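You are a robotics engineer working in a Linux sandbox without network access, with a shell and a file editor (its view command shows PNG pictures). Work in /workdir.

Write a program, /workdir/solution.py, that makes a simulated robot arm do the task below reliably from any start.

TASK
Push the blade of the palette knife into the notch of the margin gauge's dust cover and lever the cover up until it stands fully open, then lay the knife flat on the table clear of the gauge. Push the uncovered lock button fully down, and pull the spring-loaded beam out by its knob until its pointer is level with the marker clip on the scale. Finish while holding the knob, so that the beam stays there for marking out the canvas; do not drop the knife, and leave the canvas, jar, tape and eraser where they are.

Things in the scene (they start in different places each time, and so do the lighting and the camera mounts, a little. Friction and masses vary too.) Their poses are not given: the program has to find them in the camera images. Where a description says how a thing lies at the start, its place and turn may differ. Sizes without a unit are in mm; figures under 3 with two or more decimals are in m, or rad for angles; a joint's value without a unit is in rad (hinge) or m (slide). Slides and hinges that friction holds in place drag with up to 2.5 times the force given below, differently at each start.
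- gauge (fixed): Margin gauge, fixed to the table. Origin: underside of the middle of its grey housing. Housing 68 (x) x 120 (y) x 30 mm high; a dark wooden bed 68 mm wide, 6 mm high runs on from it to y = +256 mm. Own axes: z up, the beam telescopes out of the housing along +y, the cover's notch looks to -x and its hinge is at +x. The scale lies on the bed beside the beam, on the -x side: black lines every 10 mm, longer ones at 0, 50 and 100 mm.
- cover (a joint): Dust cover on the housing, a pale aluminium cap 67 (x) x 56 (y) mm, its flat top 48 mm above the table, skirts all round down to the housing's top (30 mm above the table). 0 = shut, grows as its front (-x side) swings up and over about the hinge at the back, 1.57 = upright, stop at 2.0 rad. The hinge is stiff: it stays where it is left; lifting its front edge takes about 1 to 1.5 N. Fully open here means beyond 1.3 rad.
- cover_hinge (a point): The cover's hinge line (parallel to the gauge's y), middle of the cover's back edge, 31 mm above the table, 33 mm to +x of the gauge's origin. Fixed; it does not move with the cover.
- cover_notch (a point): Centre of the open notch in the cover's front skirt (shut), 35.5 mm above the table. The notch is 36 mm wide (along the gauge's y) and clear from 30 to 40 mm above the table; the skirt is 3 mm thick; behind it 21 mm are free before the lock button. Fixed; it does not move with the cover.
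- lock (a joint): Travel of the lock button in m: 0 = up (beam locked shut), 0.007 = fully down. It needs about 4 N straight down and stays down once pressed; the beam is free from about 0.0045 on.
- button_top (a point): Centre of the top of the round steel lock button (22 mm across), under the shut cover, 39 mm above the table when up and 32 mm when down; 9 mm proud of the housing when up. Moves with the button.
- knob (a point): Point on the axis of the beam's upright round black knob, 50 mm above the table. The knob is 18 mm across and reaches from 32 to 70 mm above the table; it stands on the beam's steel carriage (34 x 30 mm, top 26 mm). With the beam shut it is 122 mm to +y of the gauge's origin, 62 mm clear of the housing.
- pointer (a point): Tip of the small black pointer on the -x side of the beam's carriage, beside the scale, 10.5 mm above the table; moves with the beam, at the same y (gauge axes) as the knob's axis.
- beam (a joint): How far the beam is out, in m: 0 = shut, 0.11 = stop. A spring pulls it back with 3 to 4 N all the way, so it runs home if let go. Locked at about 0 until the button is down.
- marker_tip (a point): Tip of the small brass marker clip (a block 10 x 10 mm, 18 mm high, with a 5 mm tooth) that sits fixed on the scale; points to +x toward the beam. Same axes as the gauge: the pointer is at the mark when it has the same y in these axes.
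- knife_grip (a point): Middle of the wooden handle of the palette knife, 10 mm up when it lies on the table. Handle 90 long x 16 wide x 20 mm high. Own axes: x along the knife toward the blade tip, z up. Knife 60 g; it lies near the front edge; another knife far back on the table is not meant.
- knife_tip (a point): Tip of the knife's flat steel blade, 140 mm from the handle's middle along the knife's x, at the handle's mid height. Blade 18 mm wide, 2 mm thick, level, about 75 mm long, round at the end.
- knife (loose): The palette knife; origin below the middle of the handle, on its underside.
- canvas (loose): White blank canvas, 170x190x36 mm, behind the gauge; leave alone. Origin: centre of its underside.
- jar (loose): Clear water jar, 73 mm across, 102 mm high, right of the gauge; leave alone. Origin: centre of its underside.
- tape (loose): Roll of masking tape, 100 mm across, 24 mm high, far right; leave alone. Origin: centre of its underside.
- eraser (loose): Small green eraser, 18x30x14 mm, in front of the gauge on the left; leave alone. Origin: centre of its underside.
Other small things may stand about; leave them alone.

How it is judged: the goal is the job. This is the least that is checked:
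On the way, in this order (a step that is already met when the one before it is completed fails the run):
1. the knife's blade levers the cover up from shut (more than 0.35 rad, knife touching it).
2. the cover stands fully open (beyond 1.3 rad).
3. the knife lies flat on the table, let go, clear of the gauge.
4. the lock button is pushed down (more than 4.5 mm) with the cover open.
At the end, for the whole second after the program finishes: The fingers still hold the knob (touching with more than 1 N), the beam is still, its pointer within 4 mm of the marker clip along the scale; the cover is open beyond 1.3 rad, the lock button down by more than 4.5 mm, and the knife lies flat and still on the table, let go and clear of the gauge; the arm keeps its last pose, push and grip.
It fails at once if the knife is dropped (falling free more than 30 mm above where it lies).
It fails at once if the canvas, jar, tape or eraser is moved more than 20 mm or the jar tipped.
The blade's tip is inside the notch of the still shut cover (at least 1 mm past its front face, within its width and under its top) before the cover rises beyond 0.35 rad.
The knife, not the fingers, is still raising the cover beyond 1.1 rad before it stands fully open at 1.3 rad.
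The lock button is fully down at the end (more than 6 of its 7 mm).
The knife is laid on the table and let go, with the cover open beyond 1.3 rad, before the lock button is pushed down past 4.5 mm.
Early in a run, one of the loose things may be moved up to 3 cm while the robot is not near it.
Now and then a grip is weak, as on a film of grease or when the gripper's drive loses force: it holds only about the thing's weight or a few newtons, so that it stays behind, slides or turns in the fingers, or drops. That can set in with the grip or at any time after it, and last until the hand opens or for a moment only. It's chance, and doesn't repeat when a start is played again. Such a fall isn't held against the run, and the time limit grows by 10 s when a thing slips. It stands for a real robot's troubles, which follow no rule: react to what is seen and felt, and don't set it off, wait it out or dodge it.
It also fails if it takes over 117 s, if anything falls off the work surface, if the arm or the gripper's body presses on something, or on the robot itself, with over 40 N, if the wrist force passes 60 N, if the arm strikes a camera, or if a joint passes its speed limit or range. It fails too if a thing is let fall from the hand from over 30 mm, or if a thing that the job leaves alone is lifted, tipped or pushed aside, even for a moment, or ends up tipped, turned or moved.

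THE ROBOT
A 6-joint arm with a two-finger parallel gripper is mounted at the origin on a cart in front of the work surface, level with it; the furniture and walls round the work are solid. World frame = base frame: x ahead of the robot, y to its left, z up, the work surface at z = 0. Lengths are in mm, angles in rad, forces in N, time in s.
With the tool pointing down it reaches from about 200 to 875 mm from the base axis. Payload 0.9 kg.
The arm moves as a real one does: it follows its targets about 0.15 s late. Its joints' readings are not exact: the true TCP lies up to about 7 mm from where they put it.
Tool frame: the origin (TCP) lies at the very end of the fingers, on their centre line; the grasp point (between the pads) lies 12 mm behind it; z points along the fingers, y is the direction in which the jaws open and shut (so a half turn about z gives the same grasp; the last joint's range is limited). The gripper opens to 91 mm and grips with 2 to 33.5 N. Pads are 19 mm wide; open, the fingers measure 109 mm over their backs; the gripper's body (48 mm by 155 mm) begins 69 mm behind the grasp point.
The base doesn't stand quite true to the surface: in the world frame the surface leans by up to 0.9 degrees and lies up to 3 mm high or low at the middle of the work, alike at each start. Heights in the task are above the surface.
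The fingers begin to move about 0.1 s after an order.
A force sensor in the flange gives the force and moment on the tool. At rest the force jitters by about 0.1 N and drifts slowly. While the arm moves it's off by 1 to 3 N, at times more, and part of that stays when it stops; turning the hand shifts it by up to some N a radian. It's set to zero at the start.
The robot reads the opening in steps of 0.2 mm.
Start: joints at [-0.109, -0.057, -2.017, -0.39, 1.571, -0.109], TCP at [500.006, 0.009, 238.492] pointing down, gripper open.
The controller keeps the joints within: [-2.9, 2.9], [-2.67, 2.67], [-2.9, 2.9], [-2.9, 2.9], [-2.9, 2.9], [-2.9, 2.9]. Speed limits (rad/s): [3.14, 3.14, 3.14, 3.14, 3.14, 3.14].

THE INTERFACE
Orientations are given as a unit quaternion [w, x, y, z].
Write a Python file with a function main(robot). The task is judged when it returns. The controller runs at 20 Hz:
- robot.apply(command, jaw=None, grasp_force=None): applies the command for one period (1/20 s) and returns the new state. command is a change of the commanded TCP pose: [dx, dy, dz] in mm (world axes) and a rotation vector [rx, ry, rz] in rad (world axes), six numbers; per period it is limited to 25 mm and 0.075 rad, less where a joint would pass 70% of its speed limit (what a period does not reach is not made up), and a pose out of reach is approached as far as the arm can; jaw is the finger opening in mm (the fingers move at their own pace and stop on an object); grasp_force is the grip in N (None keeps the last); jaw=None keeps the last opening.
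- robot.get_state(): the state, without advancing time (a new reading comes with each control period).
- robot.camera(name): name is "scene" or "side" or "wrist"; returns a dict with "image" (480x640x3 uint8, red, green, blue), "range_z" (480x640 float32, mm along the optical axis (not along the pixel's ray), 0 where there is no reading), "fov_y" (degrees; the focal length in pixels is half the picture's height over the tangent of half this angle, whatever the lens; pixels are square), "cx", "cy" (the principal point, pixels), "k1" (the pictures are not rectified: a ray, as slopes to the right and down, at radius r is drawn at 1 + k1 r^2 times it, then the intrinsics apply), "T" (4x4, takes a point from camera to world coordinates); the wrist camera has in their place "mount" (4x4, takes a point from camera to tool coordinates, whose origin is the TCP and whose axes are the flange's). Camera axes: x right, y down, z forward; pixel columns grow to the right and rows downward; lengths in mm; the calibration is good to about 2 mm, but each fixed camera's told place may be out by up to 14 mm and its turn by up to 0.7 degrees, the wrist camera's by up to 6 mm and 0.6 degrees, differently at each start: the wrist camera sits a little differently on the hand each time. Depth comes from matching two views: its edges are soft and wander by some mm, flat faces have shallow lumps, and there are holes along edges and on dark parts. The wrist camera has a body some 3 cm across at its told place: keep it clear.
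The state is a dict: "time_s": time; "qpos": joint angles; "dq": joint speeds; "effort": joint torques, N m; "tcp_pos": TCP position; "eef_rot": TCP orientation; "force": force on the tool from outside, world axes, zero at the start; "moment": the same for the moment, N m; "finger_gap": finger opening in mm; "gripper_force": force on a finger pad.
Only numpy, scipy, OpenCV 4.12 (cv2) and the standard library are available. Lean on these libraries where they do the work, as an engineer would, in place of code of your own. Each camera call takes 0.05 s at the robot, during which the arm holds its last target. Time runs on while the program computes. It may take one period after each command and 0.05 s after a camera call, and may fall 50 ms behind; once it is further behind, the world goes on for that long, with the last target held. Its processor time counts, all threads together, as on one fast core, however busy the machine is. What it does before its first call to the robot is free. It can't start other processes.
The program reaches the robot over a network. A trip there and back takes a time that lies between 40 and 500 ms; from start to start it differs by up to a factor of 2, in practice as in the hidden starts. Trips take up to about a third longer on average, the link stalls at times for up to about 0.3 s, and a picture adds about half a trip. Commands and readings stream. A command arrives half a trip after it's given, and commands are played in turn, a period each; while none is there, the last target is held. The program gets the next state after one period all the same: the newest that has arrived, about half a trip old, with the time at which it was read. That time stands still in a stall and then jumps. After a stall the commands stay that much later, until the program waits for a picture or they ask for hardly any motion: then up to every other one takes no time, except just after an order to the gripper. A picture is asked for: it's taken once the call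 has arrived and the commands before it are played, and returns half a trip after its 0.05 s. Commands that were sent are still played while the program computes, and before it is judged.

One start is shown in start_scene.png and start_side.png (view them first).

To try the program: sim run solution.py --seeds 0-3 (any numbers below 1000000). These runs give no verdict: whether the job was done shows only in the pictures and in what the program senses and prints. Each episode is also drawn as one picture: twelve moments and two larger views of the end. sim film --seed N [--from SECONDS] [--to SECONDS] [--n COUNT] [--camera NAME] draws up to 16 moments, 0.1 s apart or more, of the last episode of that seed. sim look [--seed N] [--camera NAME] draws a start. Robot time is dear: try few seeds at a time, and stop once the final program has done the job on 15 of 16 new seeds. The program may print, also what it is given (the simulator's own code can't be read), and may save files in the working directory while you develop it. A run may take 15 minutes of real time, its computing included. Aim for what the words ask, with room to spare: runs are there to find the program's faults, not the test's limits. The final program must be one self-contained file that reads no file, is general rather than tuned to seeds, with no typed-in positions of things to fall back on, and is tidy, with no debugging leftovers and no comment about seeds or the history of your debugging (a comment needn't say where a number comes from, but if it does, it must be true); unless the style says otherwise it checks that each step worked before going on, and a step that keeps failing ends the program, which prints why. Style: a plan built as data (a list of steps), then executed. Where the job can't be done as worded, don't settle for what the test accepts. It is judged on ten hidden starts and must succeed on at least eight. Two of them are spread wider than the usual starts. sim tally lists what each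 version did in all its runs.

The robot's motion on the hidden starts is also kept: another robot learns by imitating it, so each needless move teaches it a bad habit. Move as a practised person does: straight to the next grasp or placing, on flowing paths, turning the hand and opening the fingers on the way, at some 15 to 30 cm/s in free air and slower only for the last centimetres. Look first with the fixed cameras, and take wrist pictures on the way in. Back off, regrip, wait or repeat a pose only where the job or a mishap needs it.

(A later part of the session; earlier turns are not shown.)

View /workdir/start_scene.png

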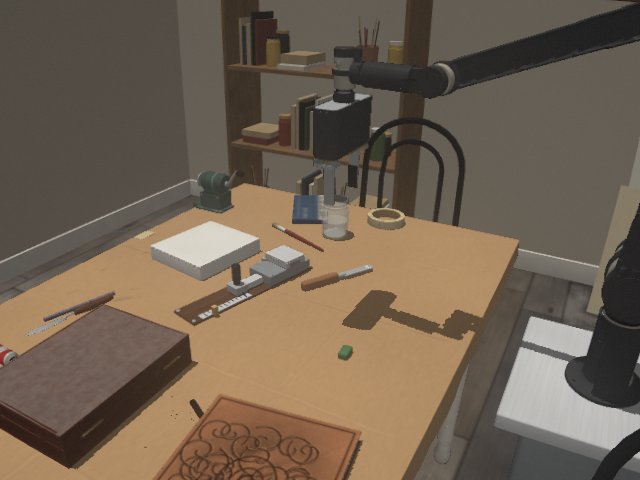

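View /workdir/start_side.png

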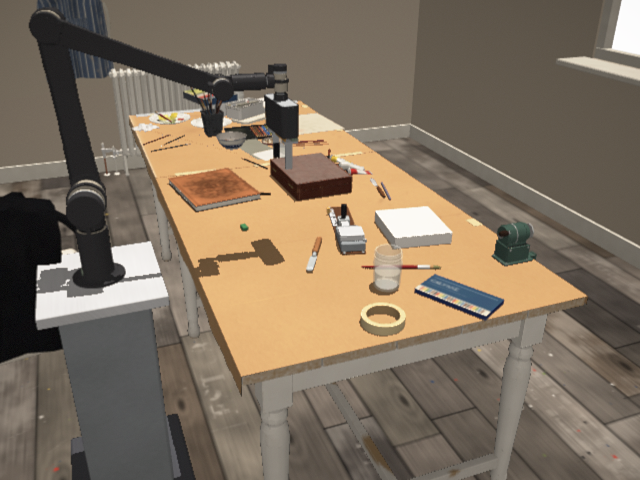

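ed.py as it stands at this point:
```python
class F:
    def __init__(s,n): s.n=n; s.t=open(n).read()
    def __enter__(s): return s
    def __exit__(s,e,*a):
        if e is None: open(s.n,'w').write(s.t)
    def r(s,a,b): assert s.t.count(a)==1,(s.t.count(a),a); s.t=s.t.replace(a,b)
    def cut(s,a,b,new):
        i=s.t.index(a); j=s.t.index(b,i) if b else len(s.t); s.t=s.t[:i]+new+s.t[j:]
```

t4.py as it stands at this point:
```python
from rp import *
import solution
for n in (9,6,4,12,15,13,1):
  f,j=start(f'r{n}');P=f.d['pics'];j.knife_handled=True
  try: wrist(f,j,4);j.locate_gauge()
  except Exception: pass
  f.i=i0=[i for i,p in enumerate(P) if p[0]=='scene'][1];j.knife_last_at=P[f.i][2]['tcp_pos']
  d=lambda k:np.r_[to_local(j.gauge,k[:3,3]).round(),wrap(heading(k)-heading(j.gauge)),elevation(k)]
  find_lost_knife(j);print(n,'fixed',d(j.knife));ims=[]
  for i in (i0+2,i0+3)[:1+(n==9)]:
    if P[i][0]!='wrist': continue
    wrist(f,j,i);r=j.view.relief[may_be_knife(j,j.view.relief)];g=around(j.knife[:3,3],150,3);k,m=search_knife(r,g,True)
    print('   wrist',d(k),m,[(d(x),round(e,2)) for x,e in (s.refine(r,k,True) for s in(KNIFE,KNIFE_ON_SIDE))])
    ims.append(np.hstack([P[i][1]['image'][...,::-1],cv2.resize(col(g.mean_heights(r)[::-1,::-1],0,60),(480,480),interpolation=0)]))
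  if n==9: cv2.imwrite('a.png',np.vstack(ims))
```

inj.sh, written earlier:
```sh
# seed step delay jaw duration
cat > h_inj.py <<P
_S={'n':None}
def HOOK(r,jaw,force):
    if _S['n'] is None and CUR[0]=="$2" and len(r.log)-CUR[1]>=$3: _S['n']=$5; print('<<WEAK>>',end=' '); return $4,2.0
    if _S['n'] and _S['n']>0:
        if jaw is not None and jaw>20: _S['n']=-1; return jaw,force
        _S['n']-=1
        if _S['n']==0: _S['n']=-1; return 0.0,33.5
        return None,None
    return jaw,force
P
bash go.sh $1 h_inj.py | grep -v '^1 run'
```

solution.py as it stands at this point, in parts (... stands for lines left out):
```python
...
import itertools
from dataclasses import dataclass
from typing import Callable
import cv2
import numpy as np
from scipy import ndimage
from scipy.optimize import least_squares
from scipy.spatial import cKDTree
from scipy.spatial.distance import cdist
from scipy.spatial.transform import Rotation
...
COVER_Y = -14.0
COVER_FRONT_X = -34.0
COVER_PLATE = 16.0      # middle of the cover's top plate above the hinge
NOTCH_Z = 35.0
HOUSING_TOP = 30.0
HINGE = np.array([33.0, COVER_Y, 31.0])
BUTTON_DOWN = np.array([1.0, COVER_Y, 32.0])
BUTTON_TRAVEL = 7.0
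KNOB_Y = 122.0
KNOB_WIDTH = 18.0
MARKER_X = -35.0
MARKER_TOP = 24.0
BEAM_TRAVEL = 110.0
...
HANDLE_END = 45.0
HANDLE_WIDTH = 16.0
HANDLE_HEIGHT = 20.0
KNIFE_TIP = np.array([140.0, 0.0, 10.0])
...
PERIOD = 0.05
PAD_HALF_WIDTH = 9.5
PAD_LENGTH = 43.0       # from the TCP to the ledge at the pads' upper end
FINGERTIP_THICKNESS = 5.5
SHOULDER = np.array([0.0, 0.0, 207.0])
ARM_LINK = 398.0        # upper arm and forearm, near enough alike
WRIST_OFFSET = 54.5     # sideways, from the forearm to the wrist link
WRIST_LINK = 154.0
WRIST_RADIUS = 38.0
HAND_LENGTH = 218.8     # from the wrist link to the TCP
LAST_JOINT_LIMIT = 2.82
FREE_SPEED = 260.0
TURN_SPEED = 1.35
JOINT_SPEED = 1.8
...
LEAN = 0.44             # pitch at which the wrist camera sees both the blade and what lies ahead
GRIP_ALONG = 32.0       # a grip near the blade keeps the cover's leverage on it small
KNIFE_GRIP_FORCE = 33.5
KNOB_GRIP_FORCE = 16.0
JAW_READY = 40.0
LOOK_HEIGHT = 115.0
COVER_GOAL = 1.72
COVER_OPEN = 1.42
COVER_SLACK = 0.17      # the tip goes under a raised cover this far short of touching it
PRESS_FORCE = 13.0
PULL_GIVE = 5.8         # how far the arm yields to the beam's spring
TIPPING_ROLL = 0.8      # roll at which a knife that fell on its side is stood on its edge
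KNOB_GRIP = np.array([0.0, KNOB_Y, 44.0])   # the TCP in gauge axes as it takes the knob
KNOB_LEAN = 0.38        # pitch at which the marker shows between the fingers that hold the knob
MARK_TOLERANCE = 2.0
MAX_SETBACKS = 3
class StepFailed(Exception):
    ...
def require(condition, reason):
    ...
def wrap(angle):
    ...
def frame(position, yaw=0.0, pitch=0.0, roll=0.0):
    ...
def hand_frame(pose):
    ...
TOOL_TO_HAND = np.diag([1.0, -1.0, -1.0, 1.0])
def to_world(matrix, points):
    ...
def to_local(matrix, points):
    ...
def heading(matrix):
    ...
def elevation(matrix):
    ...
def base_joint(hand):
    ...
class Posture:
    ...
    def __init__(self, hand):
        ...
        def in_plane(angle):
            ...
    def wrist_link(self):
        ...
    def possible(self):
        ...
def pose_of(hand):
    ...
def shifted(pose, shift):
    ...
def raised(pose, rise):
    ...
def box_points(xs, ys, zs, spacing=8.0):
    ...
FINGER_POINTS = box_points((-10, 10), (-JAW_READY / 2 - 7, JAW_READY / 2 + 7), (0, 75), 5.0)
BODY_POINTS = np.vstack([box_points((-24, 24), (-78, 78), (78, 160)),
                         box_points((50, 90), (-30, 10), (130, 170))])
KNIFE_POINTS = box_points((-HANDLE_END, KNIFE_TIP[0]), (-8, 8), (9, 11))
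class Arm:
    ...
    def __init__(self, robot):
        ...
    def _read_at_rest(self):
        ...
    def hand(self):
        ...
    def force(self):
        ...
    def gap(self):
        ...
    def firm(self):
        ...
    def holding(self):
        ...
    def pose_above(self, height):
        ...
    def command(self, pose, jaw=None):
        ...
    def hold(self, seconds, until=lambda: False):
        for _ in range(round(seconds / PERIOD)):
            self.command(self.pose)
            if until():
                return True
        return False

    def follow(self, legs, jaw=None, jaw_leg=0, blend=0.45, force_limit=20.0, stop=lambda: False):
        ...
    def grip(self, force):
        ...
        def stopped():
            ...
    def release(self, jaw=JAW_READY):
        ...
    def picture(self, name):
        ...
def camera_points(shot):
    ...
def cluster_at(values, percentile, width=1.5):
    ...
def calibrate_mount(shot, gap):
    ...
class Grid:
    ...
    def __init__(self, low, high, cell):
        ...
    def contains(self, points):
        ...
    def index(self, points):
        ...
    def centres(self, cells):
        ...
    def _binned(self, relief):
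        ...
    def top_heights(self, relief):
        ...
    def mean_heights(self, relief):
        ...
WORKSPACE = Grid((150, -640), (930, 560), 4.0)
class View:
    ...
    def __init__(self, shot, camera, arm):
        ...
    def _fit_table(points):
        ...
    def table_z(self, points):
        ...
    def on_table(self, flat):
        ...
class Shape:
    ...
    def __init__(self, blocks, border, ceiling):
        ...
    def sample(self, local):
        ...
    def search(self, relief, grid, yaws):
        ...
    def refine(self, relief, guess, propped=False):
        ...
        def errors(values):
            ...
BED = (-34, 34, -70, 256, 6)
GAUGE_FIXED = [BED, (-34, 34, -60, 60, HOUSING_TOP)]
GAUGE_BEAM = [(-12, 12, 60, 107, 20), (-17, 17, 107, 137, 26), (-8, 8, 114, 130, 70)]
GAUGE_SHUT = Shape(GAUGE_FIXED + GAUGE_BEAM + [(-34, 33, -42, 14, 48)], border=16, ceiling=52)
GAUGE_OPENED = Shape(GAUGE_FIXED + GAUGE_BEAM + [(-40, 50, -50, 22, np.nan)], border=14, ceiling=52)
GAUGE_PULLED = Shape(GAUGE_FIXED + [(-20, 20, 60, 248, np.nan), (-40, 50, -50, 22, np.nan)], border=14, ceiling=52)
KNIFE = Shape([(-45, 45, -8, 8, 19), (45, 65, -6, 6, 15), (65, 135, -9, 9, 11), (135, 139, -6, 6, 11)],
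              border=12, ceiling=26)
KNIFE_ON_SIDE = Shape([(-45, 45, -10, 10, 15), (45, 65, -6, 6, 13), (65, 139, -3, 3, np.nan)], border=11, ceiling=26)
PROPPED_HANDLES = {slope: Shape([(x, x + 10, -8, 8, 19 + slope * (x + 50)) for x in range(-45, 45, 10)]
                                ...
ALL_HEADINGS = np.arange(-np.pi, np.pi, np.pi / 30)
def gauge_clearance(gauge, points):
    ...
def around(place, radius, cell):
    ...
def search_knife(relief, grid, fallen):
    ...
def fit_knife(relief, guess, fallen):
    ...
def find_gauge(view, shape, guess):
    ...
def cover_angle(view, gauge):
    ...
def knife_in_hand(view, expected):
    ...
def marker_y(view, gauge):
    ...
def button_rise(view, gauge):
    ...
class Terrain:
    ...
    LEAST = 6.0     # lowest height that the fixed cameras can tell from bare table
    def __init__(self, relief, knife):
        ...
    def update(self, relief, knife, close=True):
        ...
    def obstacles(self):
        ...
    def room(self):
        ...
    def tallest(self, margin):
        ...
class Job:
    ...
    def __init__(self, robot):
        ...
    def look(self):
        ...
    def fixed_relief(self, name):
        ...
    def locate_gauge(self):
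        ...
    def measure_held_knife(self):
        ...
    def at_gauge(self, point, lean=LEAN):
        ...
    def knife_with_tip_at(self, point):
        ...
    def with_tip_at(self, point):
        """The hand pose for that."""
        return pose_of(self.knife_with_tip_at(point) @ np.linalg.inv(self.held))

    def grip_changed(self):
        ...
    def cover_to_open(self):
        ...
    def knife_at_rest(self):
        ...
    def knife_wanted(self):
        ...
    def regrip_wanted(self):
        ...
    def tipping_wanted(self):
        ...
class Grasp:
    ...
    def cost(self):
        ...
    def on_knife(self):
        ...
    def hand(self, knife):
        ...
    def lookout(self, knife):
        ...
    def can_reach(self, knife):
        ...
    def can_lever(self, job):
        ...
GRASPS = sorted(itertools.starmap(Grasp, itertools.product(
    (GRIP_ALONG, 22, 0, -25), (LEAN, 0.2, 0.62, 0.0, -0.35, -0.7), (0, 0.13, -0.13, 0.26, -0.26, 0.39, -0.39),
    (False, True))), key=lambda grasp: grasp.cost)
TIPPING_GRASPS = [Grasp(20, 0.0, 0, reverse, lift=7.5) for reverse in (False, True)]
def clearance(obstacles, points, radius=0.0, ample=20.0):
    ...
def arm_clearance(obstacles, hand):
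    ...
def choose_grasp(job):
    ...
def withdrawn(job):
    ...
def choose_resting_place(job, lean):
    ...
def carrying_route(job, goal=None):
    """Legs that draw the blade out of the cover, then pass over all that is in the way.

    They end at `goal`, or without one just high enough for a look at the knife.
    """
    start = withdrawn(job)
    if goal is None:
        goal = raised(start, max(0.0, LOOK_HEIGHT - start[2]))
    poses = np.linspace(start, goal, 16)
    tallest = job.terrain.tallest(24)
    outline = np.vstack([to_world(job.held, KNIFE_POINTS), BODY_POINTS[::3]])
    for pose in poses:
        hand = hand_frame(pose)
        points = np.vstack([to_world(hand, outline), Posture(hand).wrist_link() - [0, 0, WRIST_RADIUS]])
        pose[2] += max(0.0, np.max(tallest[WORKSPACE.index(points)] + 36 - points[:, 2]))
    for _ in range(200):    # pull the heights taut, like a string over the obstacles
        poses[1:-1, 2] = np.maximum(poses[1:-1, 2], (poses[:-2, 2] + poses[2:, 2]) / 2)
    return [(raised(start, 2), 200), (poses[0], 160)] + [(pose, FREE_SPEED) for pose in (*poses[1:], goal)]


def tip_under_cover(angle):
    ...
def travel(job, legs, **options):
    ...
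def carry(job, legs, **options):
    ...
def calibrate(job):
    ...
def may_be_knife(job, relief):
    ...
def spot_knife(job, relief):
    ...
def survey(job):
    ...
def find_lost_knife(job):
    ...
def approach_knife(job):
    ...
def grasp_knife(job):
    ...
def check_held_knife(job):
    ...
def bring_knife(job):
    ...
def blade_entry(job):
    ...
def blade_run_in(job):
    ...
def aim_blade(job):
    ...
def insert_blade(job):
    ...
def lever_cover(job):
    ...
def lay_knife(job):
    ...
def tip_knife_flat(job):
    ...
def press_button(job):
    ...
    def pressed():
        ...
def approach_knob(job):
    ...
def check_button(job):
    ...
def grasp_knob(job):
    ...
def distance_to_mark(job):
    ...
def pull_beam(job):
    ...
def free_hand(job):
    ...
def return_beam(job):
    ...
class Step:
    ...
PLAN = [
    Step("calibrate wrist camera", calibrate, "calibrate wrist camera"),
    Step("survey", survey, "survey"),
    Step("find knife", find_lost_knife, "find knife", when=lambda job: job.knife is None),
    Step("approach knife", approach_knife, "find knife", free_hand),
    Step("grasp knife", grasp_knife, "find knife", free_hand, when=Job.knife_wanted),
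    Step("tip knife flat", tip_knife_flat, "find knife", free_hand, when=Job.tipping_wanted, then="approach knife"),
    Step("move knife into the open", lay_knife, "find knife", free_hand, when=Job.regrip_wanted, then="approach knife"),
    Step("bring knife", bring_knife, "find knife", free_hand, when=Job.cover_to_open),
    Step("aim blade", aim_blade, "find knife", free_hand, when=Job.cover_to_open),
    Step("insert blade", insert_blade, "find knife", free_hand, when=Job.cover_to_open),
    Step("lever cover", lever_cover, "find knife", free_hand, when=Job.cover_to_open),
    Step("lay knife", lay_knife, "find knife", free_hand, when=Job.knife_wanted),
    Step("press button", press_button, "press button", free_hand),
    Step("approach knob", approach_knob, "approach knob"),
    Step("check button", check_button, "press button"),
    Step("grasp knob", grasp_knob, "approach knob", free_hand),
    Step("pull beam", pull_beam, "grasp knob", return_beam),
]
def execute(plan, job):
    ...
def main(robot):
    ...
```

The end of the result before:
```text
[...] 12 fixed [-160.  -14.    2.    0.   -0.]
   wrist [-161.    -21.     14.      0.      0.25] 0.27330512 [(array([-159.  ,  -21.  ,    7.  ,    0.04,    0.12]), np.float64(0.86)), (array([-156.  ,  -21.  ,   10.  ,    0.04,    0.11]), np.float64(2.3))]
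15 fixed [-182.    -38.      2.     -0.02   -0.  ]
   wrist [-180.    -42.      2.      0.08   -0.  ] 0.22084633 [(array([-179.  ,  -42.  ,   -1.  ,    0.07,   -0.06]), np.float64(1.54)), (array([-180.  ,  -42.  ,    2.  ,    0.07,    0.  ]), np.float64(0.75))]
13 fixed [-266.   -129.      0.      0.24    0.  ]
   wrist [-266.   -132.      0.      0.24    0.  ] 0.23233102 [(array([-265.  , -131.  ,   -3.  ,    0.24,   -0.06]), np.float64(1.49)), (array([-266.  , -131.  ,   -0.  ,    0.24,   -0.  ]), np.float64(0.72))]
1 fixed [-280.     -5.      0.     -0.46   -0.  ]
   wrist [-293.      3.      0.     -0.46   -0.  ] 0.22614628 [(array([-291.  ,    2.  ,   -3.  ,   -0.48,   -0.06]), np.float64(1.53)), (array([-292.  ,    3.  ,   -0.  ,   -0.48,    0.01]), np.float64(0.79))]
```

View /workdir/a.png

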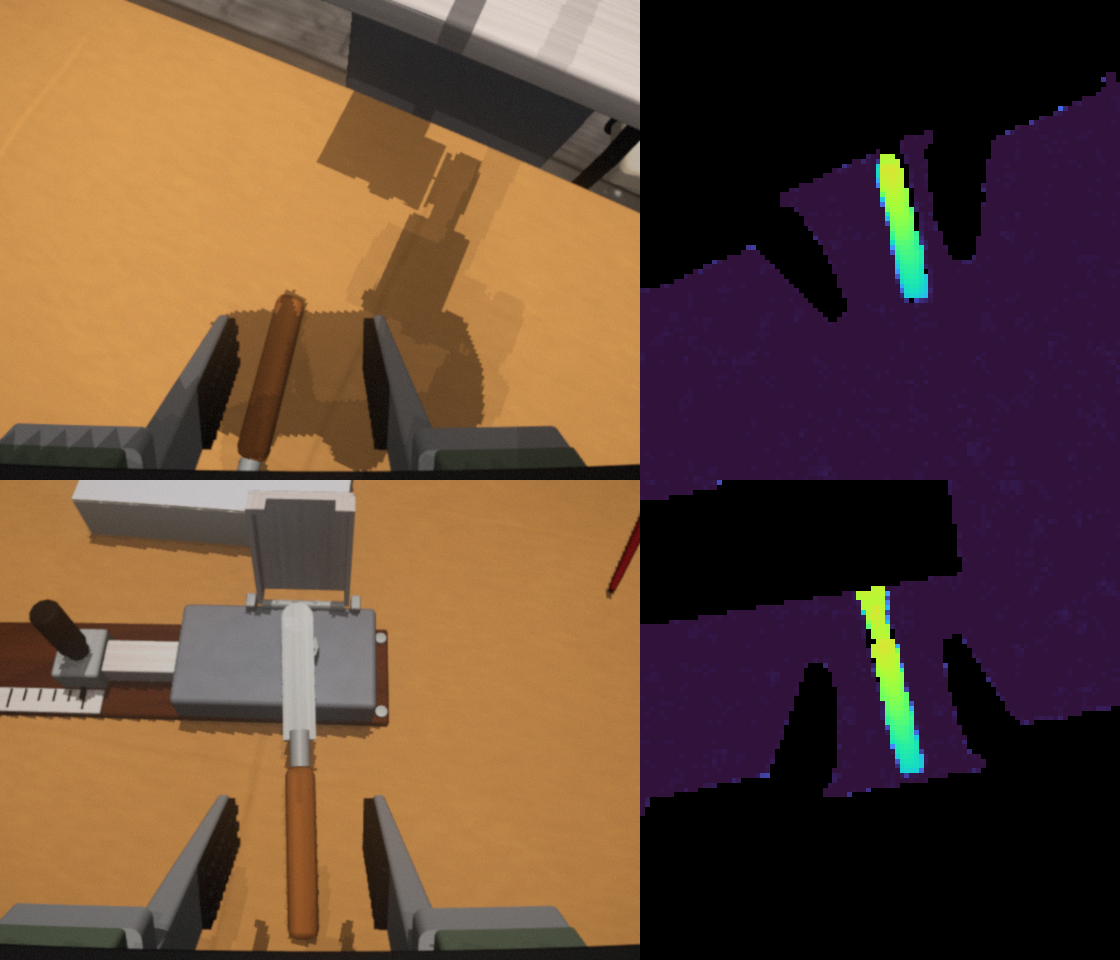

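```bash
cd /workdir; python3 - <<'E'
from ed import F
with F('p1.py') as f:
    f.r("+ [(45, 60, -10, 10, np.nan)], border=12, ceiling=55) for slope in (0.12, 0.26)}","+ [(45, 140, -12, 12, np.nan)], border=10, ceiling=55) for slope in (0.12, 0.2, 0.29)}")
    f.r("    fits = [shape.refine(relief, guess, propped=True) for shape in (KNIFE, KNIFE_ON_SIDE)[:1 + fallen]]\n","    guess = KNIFE.refine(relief, guess, propped=True)[0]\n    fits = [shape.refine(relief, guess, propped=True) for shape in ([KNIFE, KNIFE_ON_SIDE] if fallen else [KNIFE])]\n")
E
cat p1.py p2.py > solution.py; python3 t4.py;  bash inj.sh 9 "lay knife" 2 19.0 8
```

```text
9 fixed [-115.     -6.      7.     -2.99    0.12]
   wrist [-115.    -23.     11.      0.05    0.2 ] 0.13652638 [(array([-117.  ,  -24.  ,   10.  ,    0.03,    0.2 ]), np.float64(1.16)), (array([-117.  ,  -25.  ,   13.  ,    0.03,    0.2 ]), np.float64(1.51))]
   wrist [-112.    -21.     11.      0.05    0.2 ] 0.1410131 [(array([-112.  ,  -21.  ,   10.  ,    0.06,    0.19]), np.float64(0.97)), (array([-109.  ,  -20.  ,   14.  ,    0.06,    0.18]), np.float64(1.85))]
6 fixed [-125.    -10.      2.     -0.11   -0.  ]
   wrist [-139.    -27.     11.     -0.11    0.2 ] 0.23202795 [(array([-144.  ,  -25.  ,    7.  ,   -0.16,    0.13]), np.float64(0.95)), (array([-140.  ,  -27.  ,   11.  ,   -0.16,    0.12]), np.float64(2.42))]
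4 fixed [-169.     -7.      3.      0.04   -0.  ]
   wrist [-163.    -13.     12.     -0.06    0.2 ] 0.23899609 [(array([-161.  ,  -15.  ,    8.  ,   -0.01,    0.12]), np.float64(0.86)), (array([-159.  ,  -15.  ,   11.  ,   -0.  ,    0.11]), np.float64(2.33))]
12 fixed [-160.  -14.    2.    0.   -0.]
   wrist [-155.   -20.    11.     0.     0.2] 0.19616933 [(array([-159.  ,  -21.  ,    7.  ,    0.04,    0.12]), np.float64(0.88)), (array([-156.  ,  -21.  ,   10.  ,    0.04,    0.11]), np.float64(2.35))]
15 fixed [-182.    -38.      2.     -0.02   -0.  ]
   wrist [-180.    -42.      2.      0.08   -0.  ] 0.22084633 [(array([-179.  ,  -42.  ,   -1.  ,    0.07,   -0.06]), np.float64(1.54)), (array([-180.  ,  -42.  ,    2.  ,    0.07,    0.  ]), np.float64(0.75))]
13 fixed [-266.   -129.      0.      0.24    0.  ]
   wrist [-266.   -132.      0.      0.24    0.  ] 0.23233102 [(array([-265.  , -131.  ,   -3.  ,    0.24,   -0.06]), np.float64(1.49)), (array([-266.  , -131.  ,   -0.  ,    0.24,   -0.  ]), np.float64(0.72))]
1 fixed [-280.     -5.      0.     -0.46   -0.  ]
   wrist [-293.      3.      0.     -0.46   -0.  ] 0.22614628 [(array([-291.  ,    2.  ,   -3.  ,   -0.48,   -0.06]), np.float64(1.53)), (array([-292.  ,    3.  ,   -0.  ,   -0.48,    0.01]), np.float64(0.79))]
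seed 9: ran (36.98 s, 3.23 s of it while the program computed)
  peaks (forces smoothed over 0.04 s; joint_speed as a share of its limit): {'wrist_N': 18.76, 'joint_speed': 0.55}
  printed:
    [0.0 calibrate wrist camera ] [0.2 survey ] [1.0 approach knife ] [3.1 grasp knife (32.0, 0.44, 0, False, 2.8)] [5.1 bring knife [32.   6.8] -0.440] bring knife: the knife slipped in the fingers
    [7.0 find knife ] [7.8 approach knife ] [9.0 grasp knife (32.0, 0.44, 0, False, 2.8)] [11.0 bring knife [33.9  7.2] -0.436] [13.1 aim blade ] [14.6 insert blade ] [15.4 lever cover cover 1.68 pitch -0.434] <<WEAK>> [17.7 lay knife ] lay knife: the knife slipped in the fingers
    [19.5 find knife ] [20.4 approach knife ] [22.0 grasp knife (32.0, 0.44, 0, False, 2.8)] [24.3 lay knife ] [27.2 press button ] [30.4 approach knob ] [32.1 check button 0.02 cover 1.67] [32.1 grasp knob ] holding the beam with the pointer 0.8 mm from the marker
    [33.7 pull beam mark 202.2>202.2] 
seed 9 drawn, picture: /workdir/pics/film_57_9.png
```

```bash
cd /workdir; python3 - <<'E'
from ed import F
with F('p2.py') as f:
    f.r("    tallest = job.terrain.tallest(24)\n","    wide = job.terrain.tallest(48)      # tall things get a wider berth, in case they have been moved\n    tallest = np.where(wide > 80, wide, job.terrain.tallest(24))\n")
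    f.r('"""The hand pose for that."""','"""Hand pose that holds the knife level and square with its tip at a point in gauge axes."""')
with F('p1.py') as f:
    f.r("            if until():\n                return True\n        return False\n","            if until():\n                break\n")
E
cat p1.py p2.py > solution.py; awk 'length>120{print FNR}' solution.py; python3 - <<'E'
import re
s=open('solution.py').read()
print([n for n in set(re.findall(r'^(?:\s*def |class )(\w+)',s,re.M)+re.findall(r'^([A-Z_]+) =',s,re.M)) if len(re.findall(r'\b'+n+r'\b',s))<2], 'DBG' in s, s.count('\n'))
E
sim run solution.py --seeds 200-207 | tee f1.txt
```

```text
['main'] False 1218
seed 200: ran (28.1 s, 1.45 s of it while the program computed)
  peaks (forces smoothed over 0.04 s; joint_speed as a share of its limit): {'wrist_N': 22.16, 'joint_speed': 0.49}
  printed:
    holding the beam with the pointer 1.4 mm from the marker
seed 201: ran (27.52 s, 1.58 s of it while the program computed)
  peaks (forces smoothed over 0.04 s; joint_speed as a share of its limit): {'wrist_N': 21.51, 'joint_speed': 0.59}
  printed:
    holding the beam with the pointer 0.0 mm from the marker
seed 202: ran (35.69 s, 2.17 s of it while the program computed)
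  peaks (forces smoothed over 0.04 s; joint_speed as a share of its limit): {'wrist_N': 18.39, 'joint_speed': 0.42}
  printed:
    bring knife: the knife slipped in the fingers
    holding the beam with the pointer 0.0 mm from the marker
seed 203: ran (25.13 s, 1.53 s of it while the program computed)
  peaks (forces smoothed over 0.04 s; joint_speed as a share of its limit): {'wrist_N': 18.15, 'joint_speed': 0.49}
  printed:
    holding the beam with the pointer 1.6 mm from the marker
seed 204: ran (25.23 s, 1.6 s of it while the program computed)
  peaks (forces smoothed over 0.04 s; joint_speed as a share of its limit): {'wrist_N': 18.06, 'joint_speed': 0.45}
  printed:
    holding the beam with the pointer 0.1 mm from the marker
seed 205: ran (26.7 s, 1.5 s of it while the program computed)
  peaks (forces smoothed over 0.04 s; joint_speed as a share of its limit): {'wrist_N': 18.48, 'joint_speed': 0.57}
  printed:
    holding the beam with the pointer 0.0 mm from the marker
seed 206: ran (28.47 s, 1.63 s of it while the program computed)
  peaks (forces smoothed over 0.04 s; joint_speed as a share of its limit): {'wrist_N': 16.82, 'joint_speed': 0.45}
  printed:
    holding the beam with the pointer 0.3 mm from the marker
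seed 207: ran (28.25 s, 1.57 s of it while the program computed)
  peaks (forces smoothed over 0.04 s; joint_speed as a share of its limit): {'wrist_N': 17.4, 'joint_speed': 0.45}
  printed:
    holding the beam with the pointer 0.1 mm from the marker
seed 200 drawn, picture: /workdir/pics/film_65_200.png
seed 201 drawn, picture: /workdir/pics/film_65_201.png
seed 202 drawn, picture: /workdir/pics/film_65_202.png
seed 203 drawn, picture: /workdir/pics/film_65_203.png
seed 204 drawn, picture: /workdir/pics/film_65_204.png
seed 205 drawn, picture: /workdir/pics/film_65_205.png
seed 206 drawn, picture: /workdir/pics/film_65_206.png
seed 207 drawn, picture: /workdir/pics/film_65_207.png
8 run
```

```bash
cd /workdir; cat > ends.py <<'E'
import sys,glob,cv2,numpy as np
T=[]
for n in sys.argv[1:]:
    a=cv2.imread(sorted(glob.glob(f'pics/film_*_{n}.png'))[-1])
    w=cv2.resize(a[900:1125,170:370],(320,360),interpolation=2);s=cv2.resize(a[780:1010,760:1130],(580,360),interpolation=2)
    c=lambda x,y:cv2.resize(a[y+80:y+190,x+60:x+230],(278,180),interpolation=2)
    t=np.hstack([np.vstack([c(0,0),c(900,450)]),w,s]);cv2.putText(t,n,(285,30),0,1,(0,0,255),2);T.append(t)
cv2.imwrite('a.png',cv2.resize(np.vstack([np.hstack(T[i:i+2]) for i in range(0,len(T),2)]),None,fx=.84,fy=.84,interpolation=3))
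E
python3 ends.py 200 201 202 203 204 205 206 207
```

View /workdir/a.png

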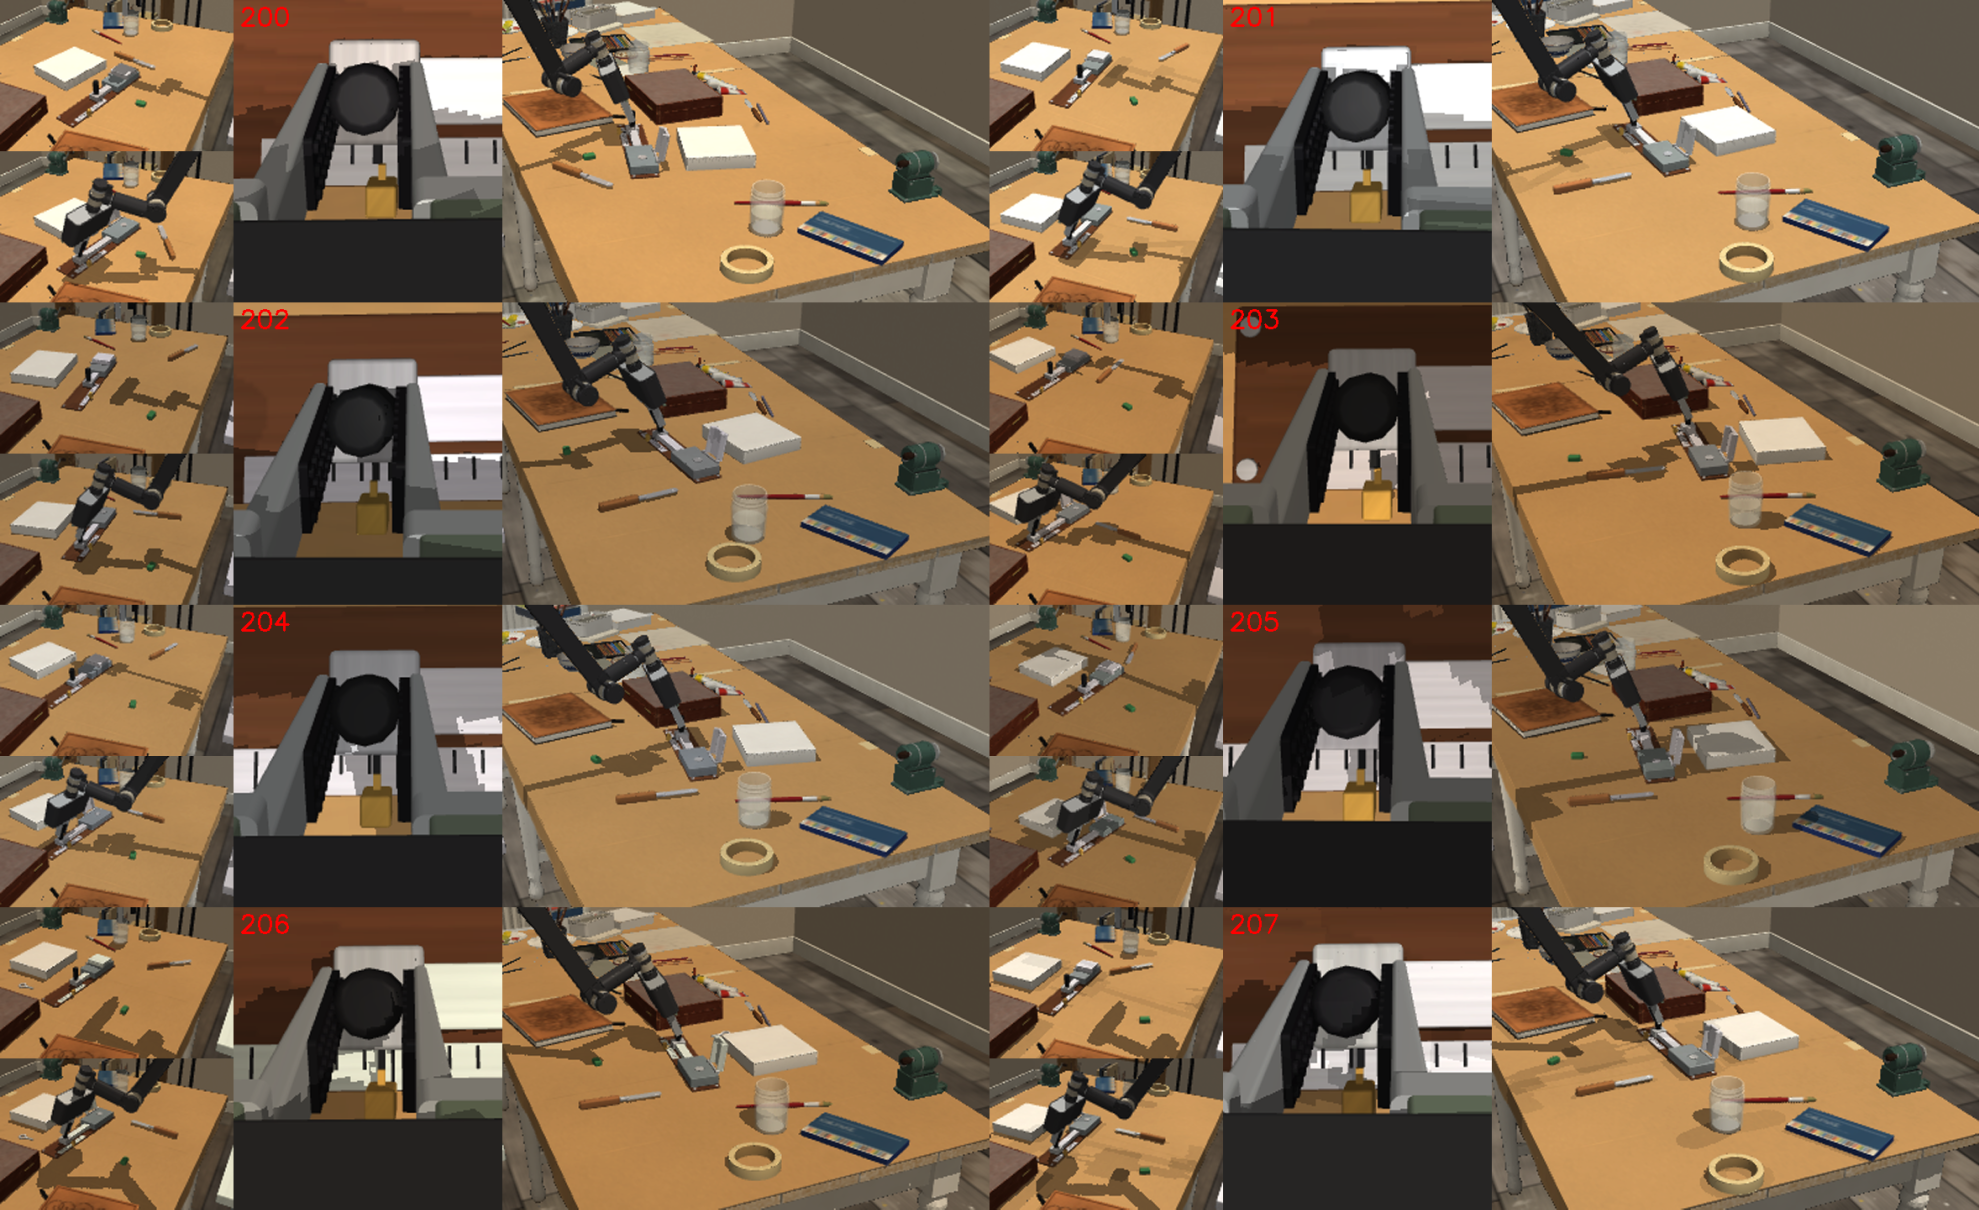

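```bash
cd /workdir && md5sum solution.py && sim run solution.py --seeds 208-215 2>&1 | tail -150; python3 ends.py 208 209 210 211 212 213 214 215
```

```text
a69fec16c245d31401088775b8385b3d  solution.py
seed 208: ran (29.73 s, 1.61 s of it while the program computed)
  peaks (forces smoothed over 0.04 s; joint_speed as a share of its limit): {'wrist_N': 18.87, 'joint_speed': 0.48}
  printed:
    holding the beam with the pointer 0.3 mm from the marker
seed 209: ran (27.68 s, 1.57 s of it while the program computed)
  peaks (forces smoothed over 0.04 s; joint_speed as a share of its limit): {'wrist_N': 15.94, 'joint_speed': 0.48}
  printed:
    holding the beam with the pointer 1.0 mm from the marker
seed 210: ran (24.32 s, 1.54 s of it while the program computed)
  peaks (forces smoothed over 0.04 s; joint_speed as a share of its limit): {'wrist_N': 28.47, 'joint_speed': 0.38}
  printed:
    holding the beam with the pointer 0.6 mm from the marker
seed 211: ran (26.57 s, 1.51 s of it while the program computed)
  peaks (forces smoothed over 0.04 s; joint_speed as a share of its limit): {'wrist_N': 27.01, 'joint_speed': 0.46}
  printed:
    holding the beam with the pointer 0.5 mm from the marker
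seed 212: ran (28.46 s, 1.63 s of it while the program computed)
  peaks (forces smoothed over 0.04 s; joint_speed as a share of its limit): {'wrist_N': 23.43, 'joint_speed': 0.39}
  printed:
    holding the beam with the pointer 1.5 mm from the marker
seed 213: ran (28.47 s, 1.57 s of it while the program computed)
  peaks (forces smoothed over 0.04 s; joint_speed as a share of its limit): {'wrist_N': 19.77, 'joint_speed': 0.52}
  printed:
    holding the beam with the pointer 1.6 mm from the marker
seed 214: ran (33.29 s, 2.01 s of it while the program computed)
  peaks (forces smoothed over 0.04 s; joint_speed as a share of its limit): {'wrist_N': 18.83, 'joint_speed': 0.45}
  printed:
    bring knife: the knife slipped in the fingers
    holding the beam with the pointer 0.0 mm from the marker
seed 215: ran (26.87 s, 1.51 s of it while the program computed)
  peaks (forces smoothed over 0.04 s; joint_speed as a share of its limit): {'wrist_N': 17.55, 'joint_speed': 0.53}
  printed:
    holding the beam with the pointer 0.8 mm from the marker
seed 208 drawn, picture: /workdir/pics/film_73_208.png
seed 209 drawn, picture: /workdir/pics/film_73_209.png
seed 210 drawn, picture: /workdir/pics/film_73_210.png
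seed 211 drawn, picture: /workdir/pics/film_73_211.png
seed 212 drawn, picture: /workdir/pics/film_73_212.png
seed 213 drawn, picture: /workdir/pics/film_73_213.png
seed 214 drawn, picture: /workdir/pics/film_73_214.png
seed 215 drawn, picture: /workdir/pics/film_73_215.png
8 run
```

View /workdir/a.png

View /workdir/pics/film_73_214.png

```bash
cd /workdir && sim tally | tail -25; md5sum solution.py; grep -n "open(\|imwrite\|np.save\|np.load\|seed" solution.py
```

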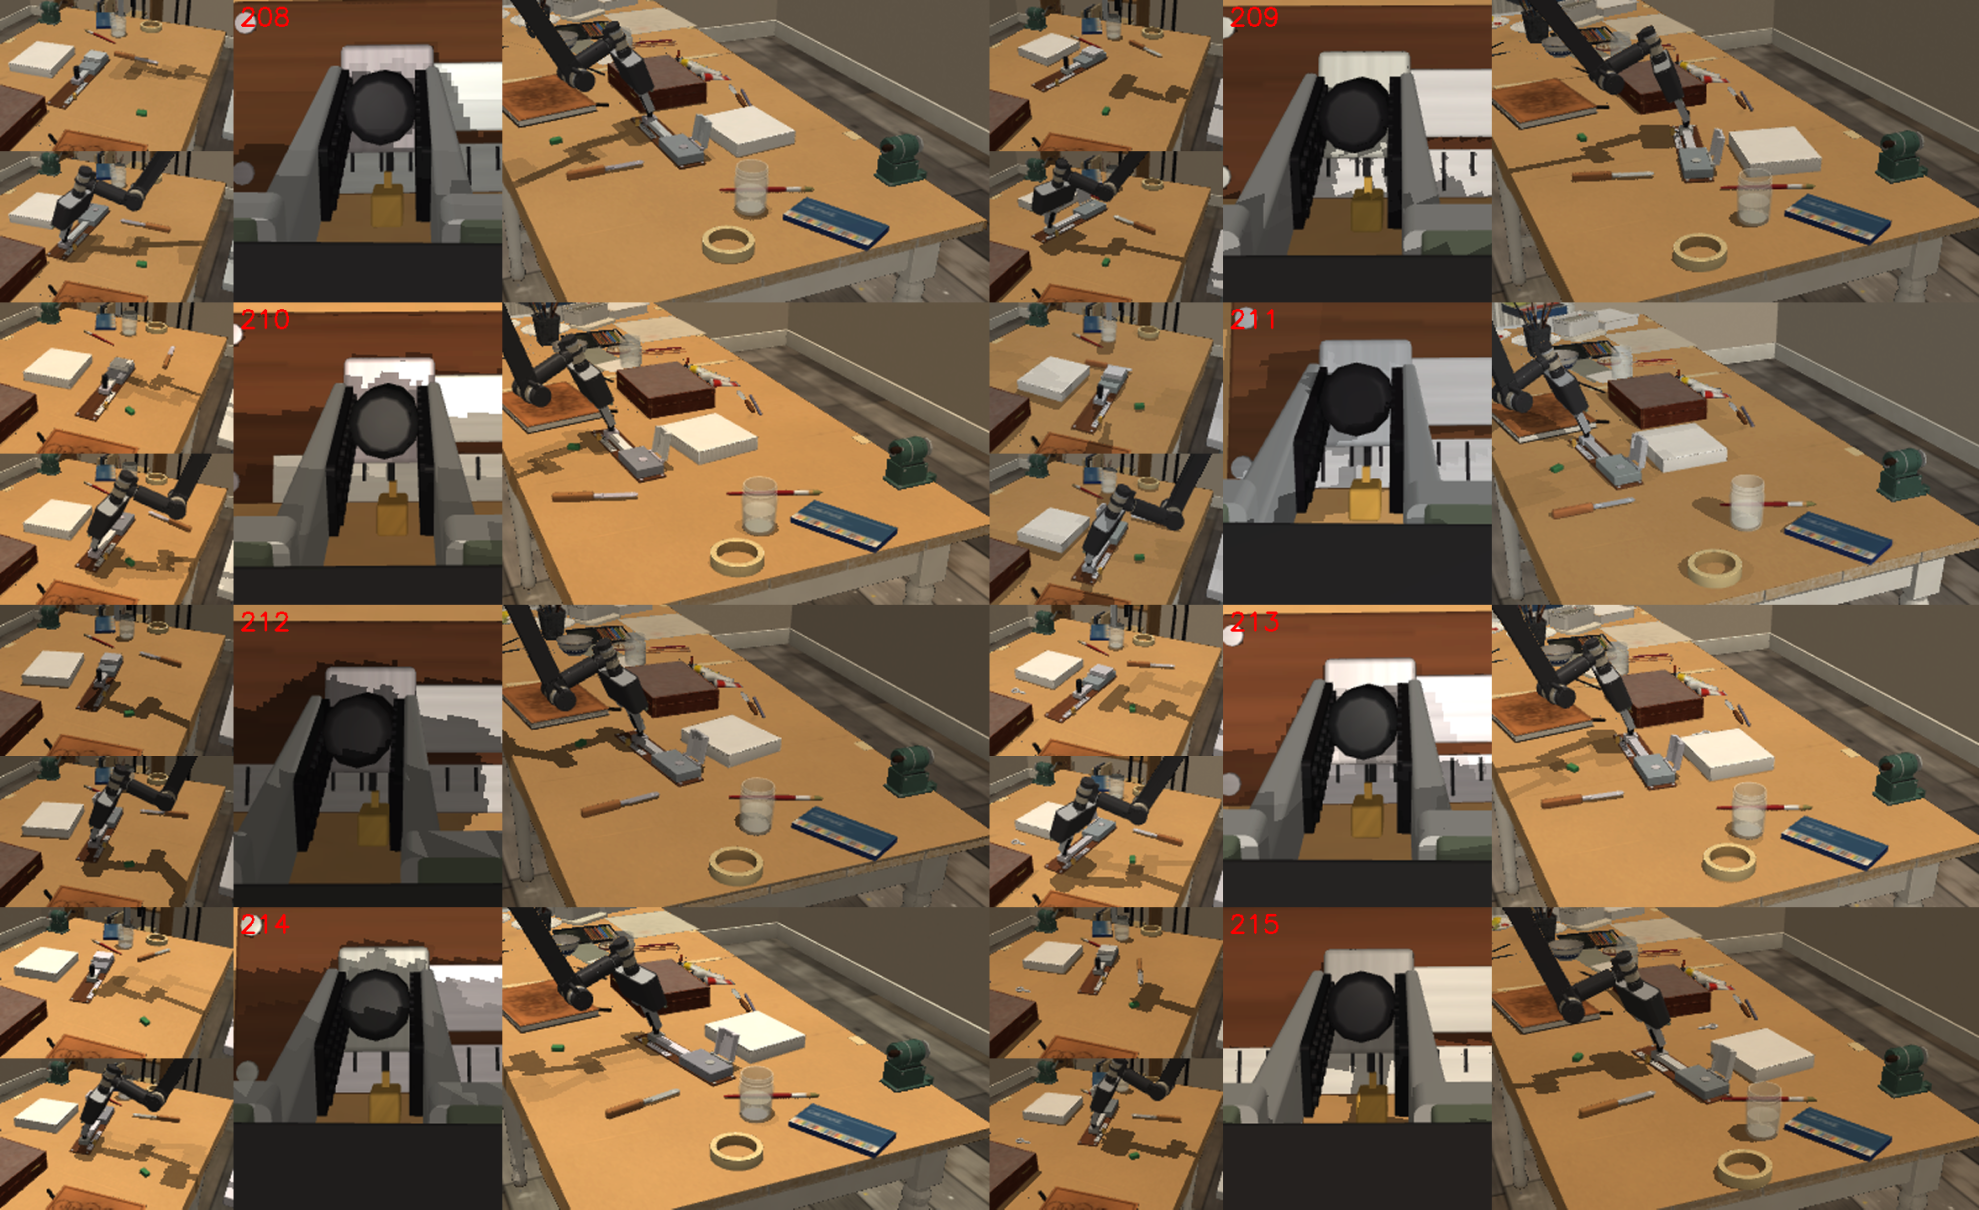

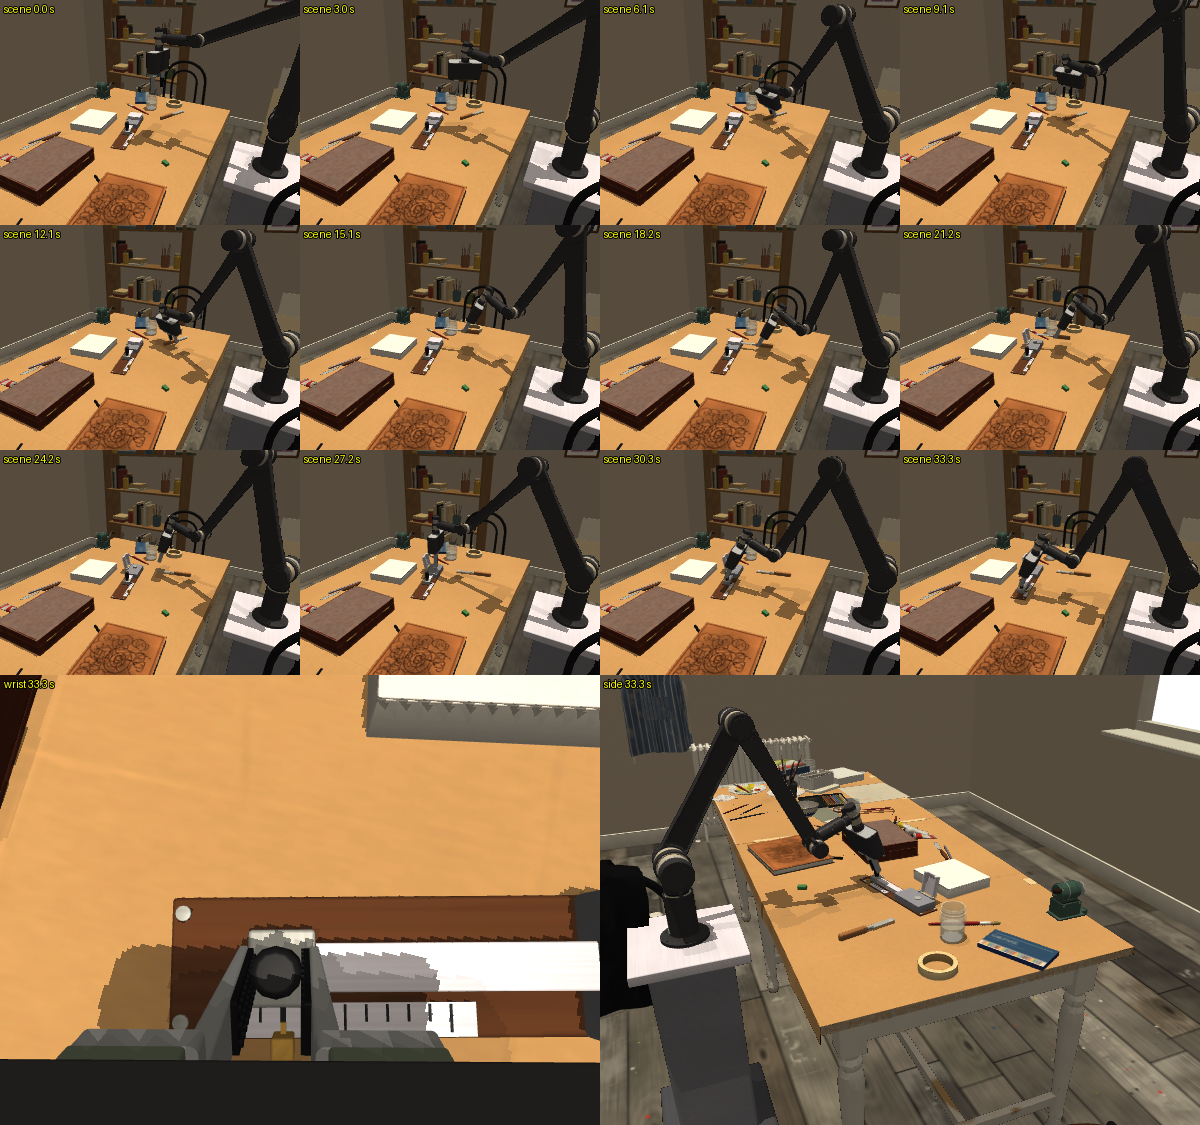

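```text
versions 1-16: 37 runs
version 17, dev.py: 2 runs, on seeds 13-14; peak wrist force 20 N, highest fall 5 mm, largest shift of a thing to be left alone 0 mm
version 18, dev.py: 1 runs, on seeds 14; peak wrist force 20 N, highest fall 4 mm, largest shift of a thing to be left alone 0 mm
version 19, dev.py: 3 runs, on seeds 1,6,13; peak wrist force 10 N, highest fall 6 mm, largest shift of a thing to be left alone 0 mm
version 20, dev.py: 2 runs, on seeds 1,13; peak wrist force 15 N, highest fall 13 mm, largest shift of a thing to be left alone 0 mm
version 21, dev.py: 6 runs, on seeds 100-105; peak wrist force 32 N, highest fall 0 mm, largest shift of a thing to be left alone 0 mm
version 22, dev.py: 1 runs, on seeds 6; peak wrist force 21 N, highest fall 37 mm, largest shift of a thing to be left alone 0 mm
version 23, dev.py: 1 runs, on seeds 9; peak wrist force 2 N, highest fall 39 mm, largest shift of a thing to be left alone 0 mm
version 24, dev.py: 1 runs, on seeds 15; peak wrist force 34 N, highest fall 69 mm, largest shift of a thing to be left alone 0 mm
version 25, dev.py: 1 runs, on seeds 8; peak wrist force 28 N, highest fall 0 mm, largest shift of a thing to be left alone 0 mm
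version 26, dev.py: 1 runs, on seeds 9; peak wrist force 2 N, highest fall 42 mm, largest shift of a thing to be left alone 0 mm
version 27, dev.py: 1 runs, on seeds 9; peak wrist force 19 N, highest fall 43 mm, largest shift of a thing to be left alone 0 mm
version 28, solution.py as it stands: 16 runs, on seeds 200-215; peak wrist force 28 N, highest fall 0 mm, largest shift of a thing to be left alone 0 mm
a69fec16c245d31401088775b8385b3d  solution.py
315:    seed = np.percentile(values, percentile, method="nearest")
316:    return np.median(values[np.abs(values - seed) < width])
685:    def cover_to_open(self):
697:        return self.cover_to_open() or not self.knife_at_rest()
700:        return self.knife_on_side or (self.cover_to_open() and not self.grasp.can_lever(self))
816:            if not job.cover_to_open() or GRASPS[0].can_reach(knife):
999:    require(not job.cover_to_open(), f"the cover stands at only {job.cover:.2f} rad")
```

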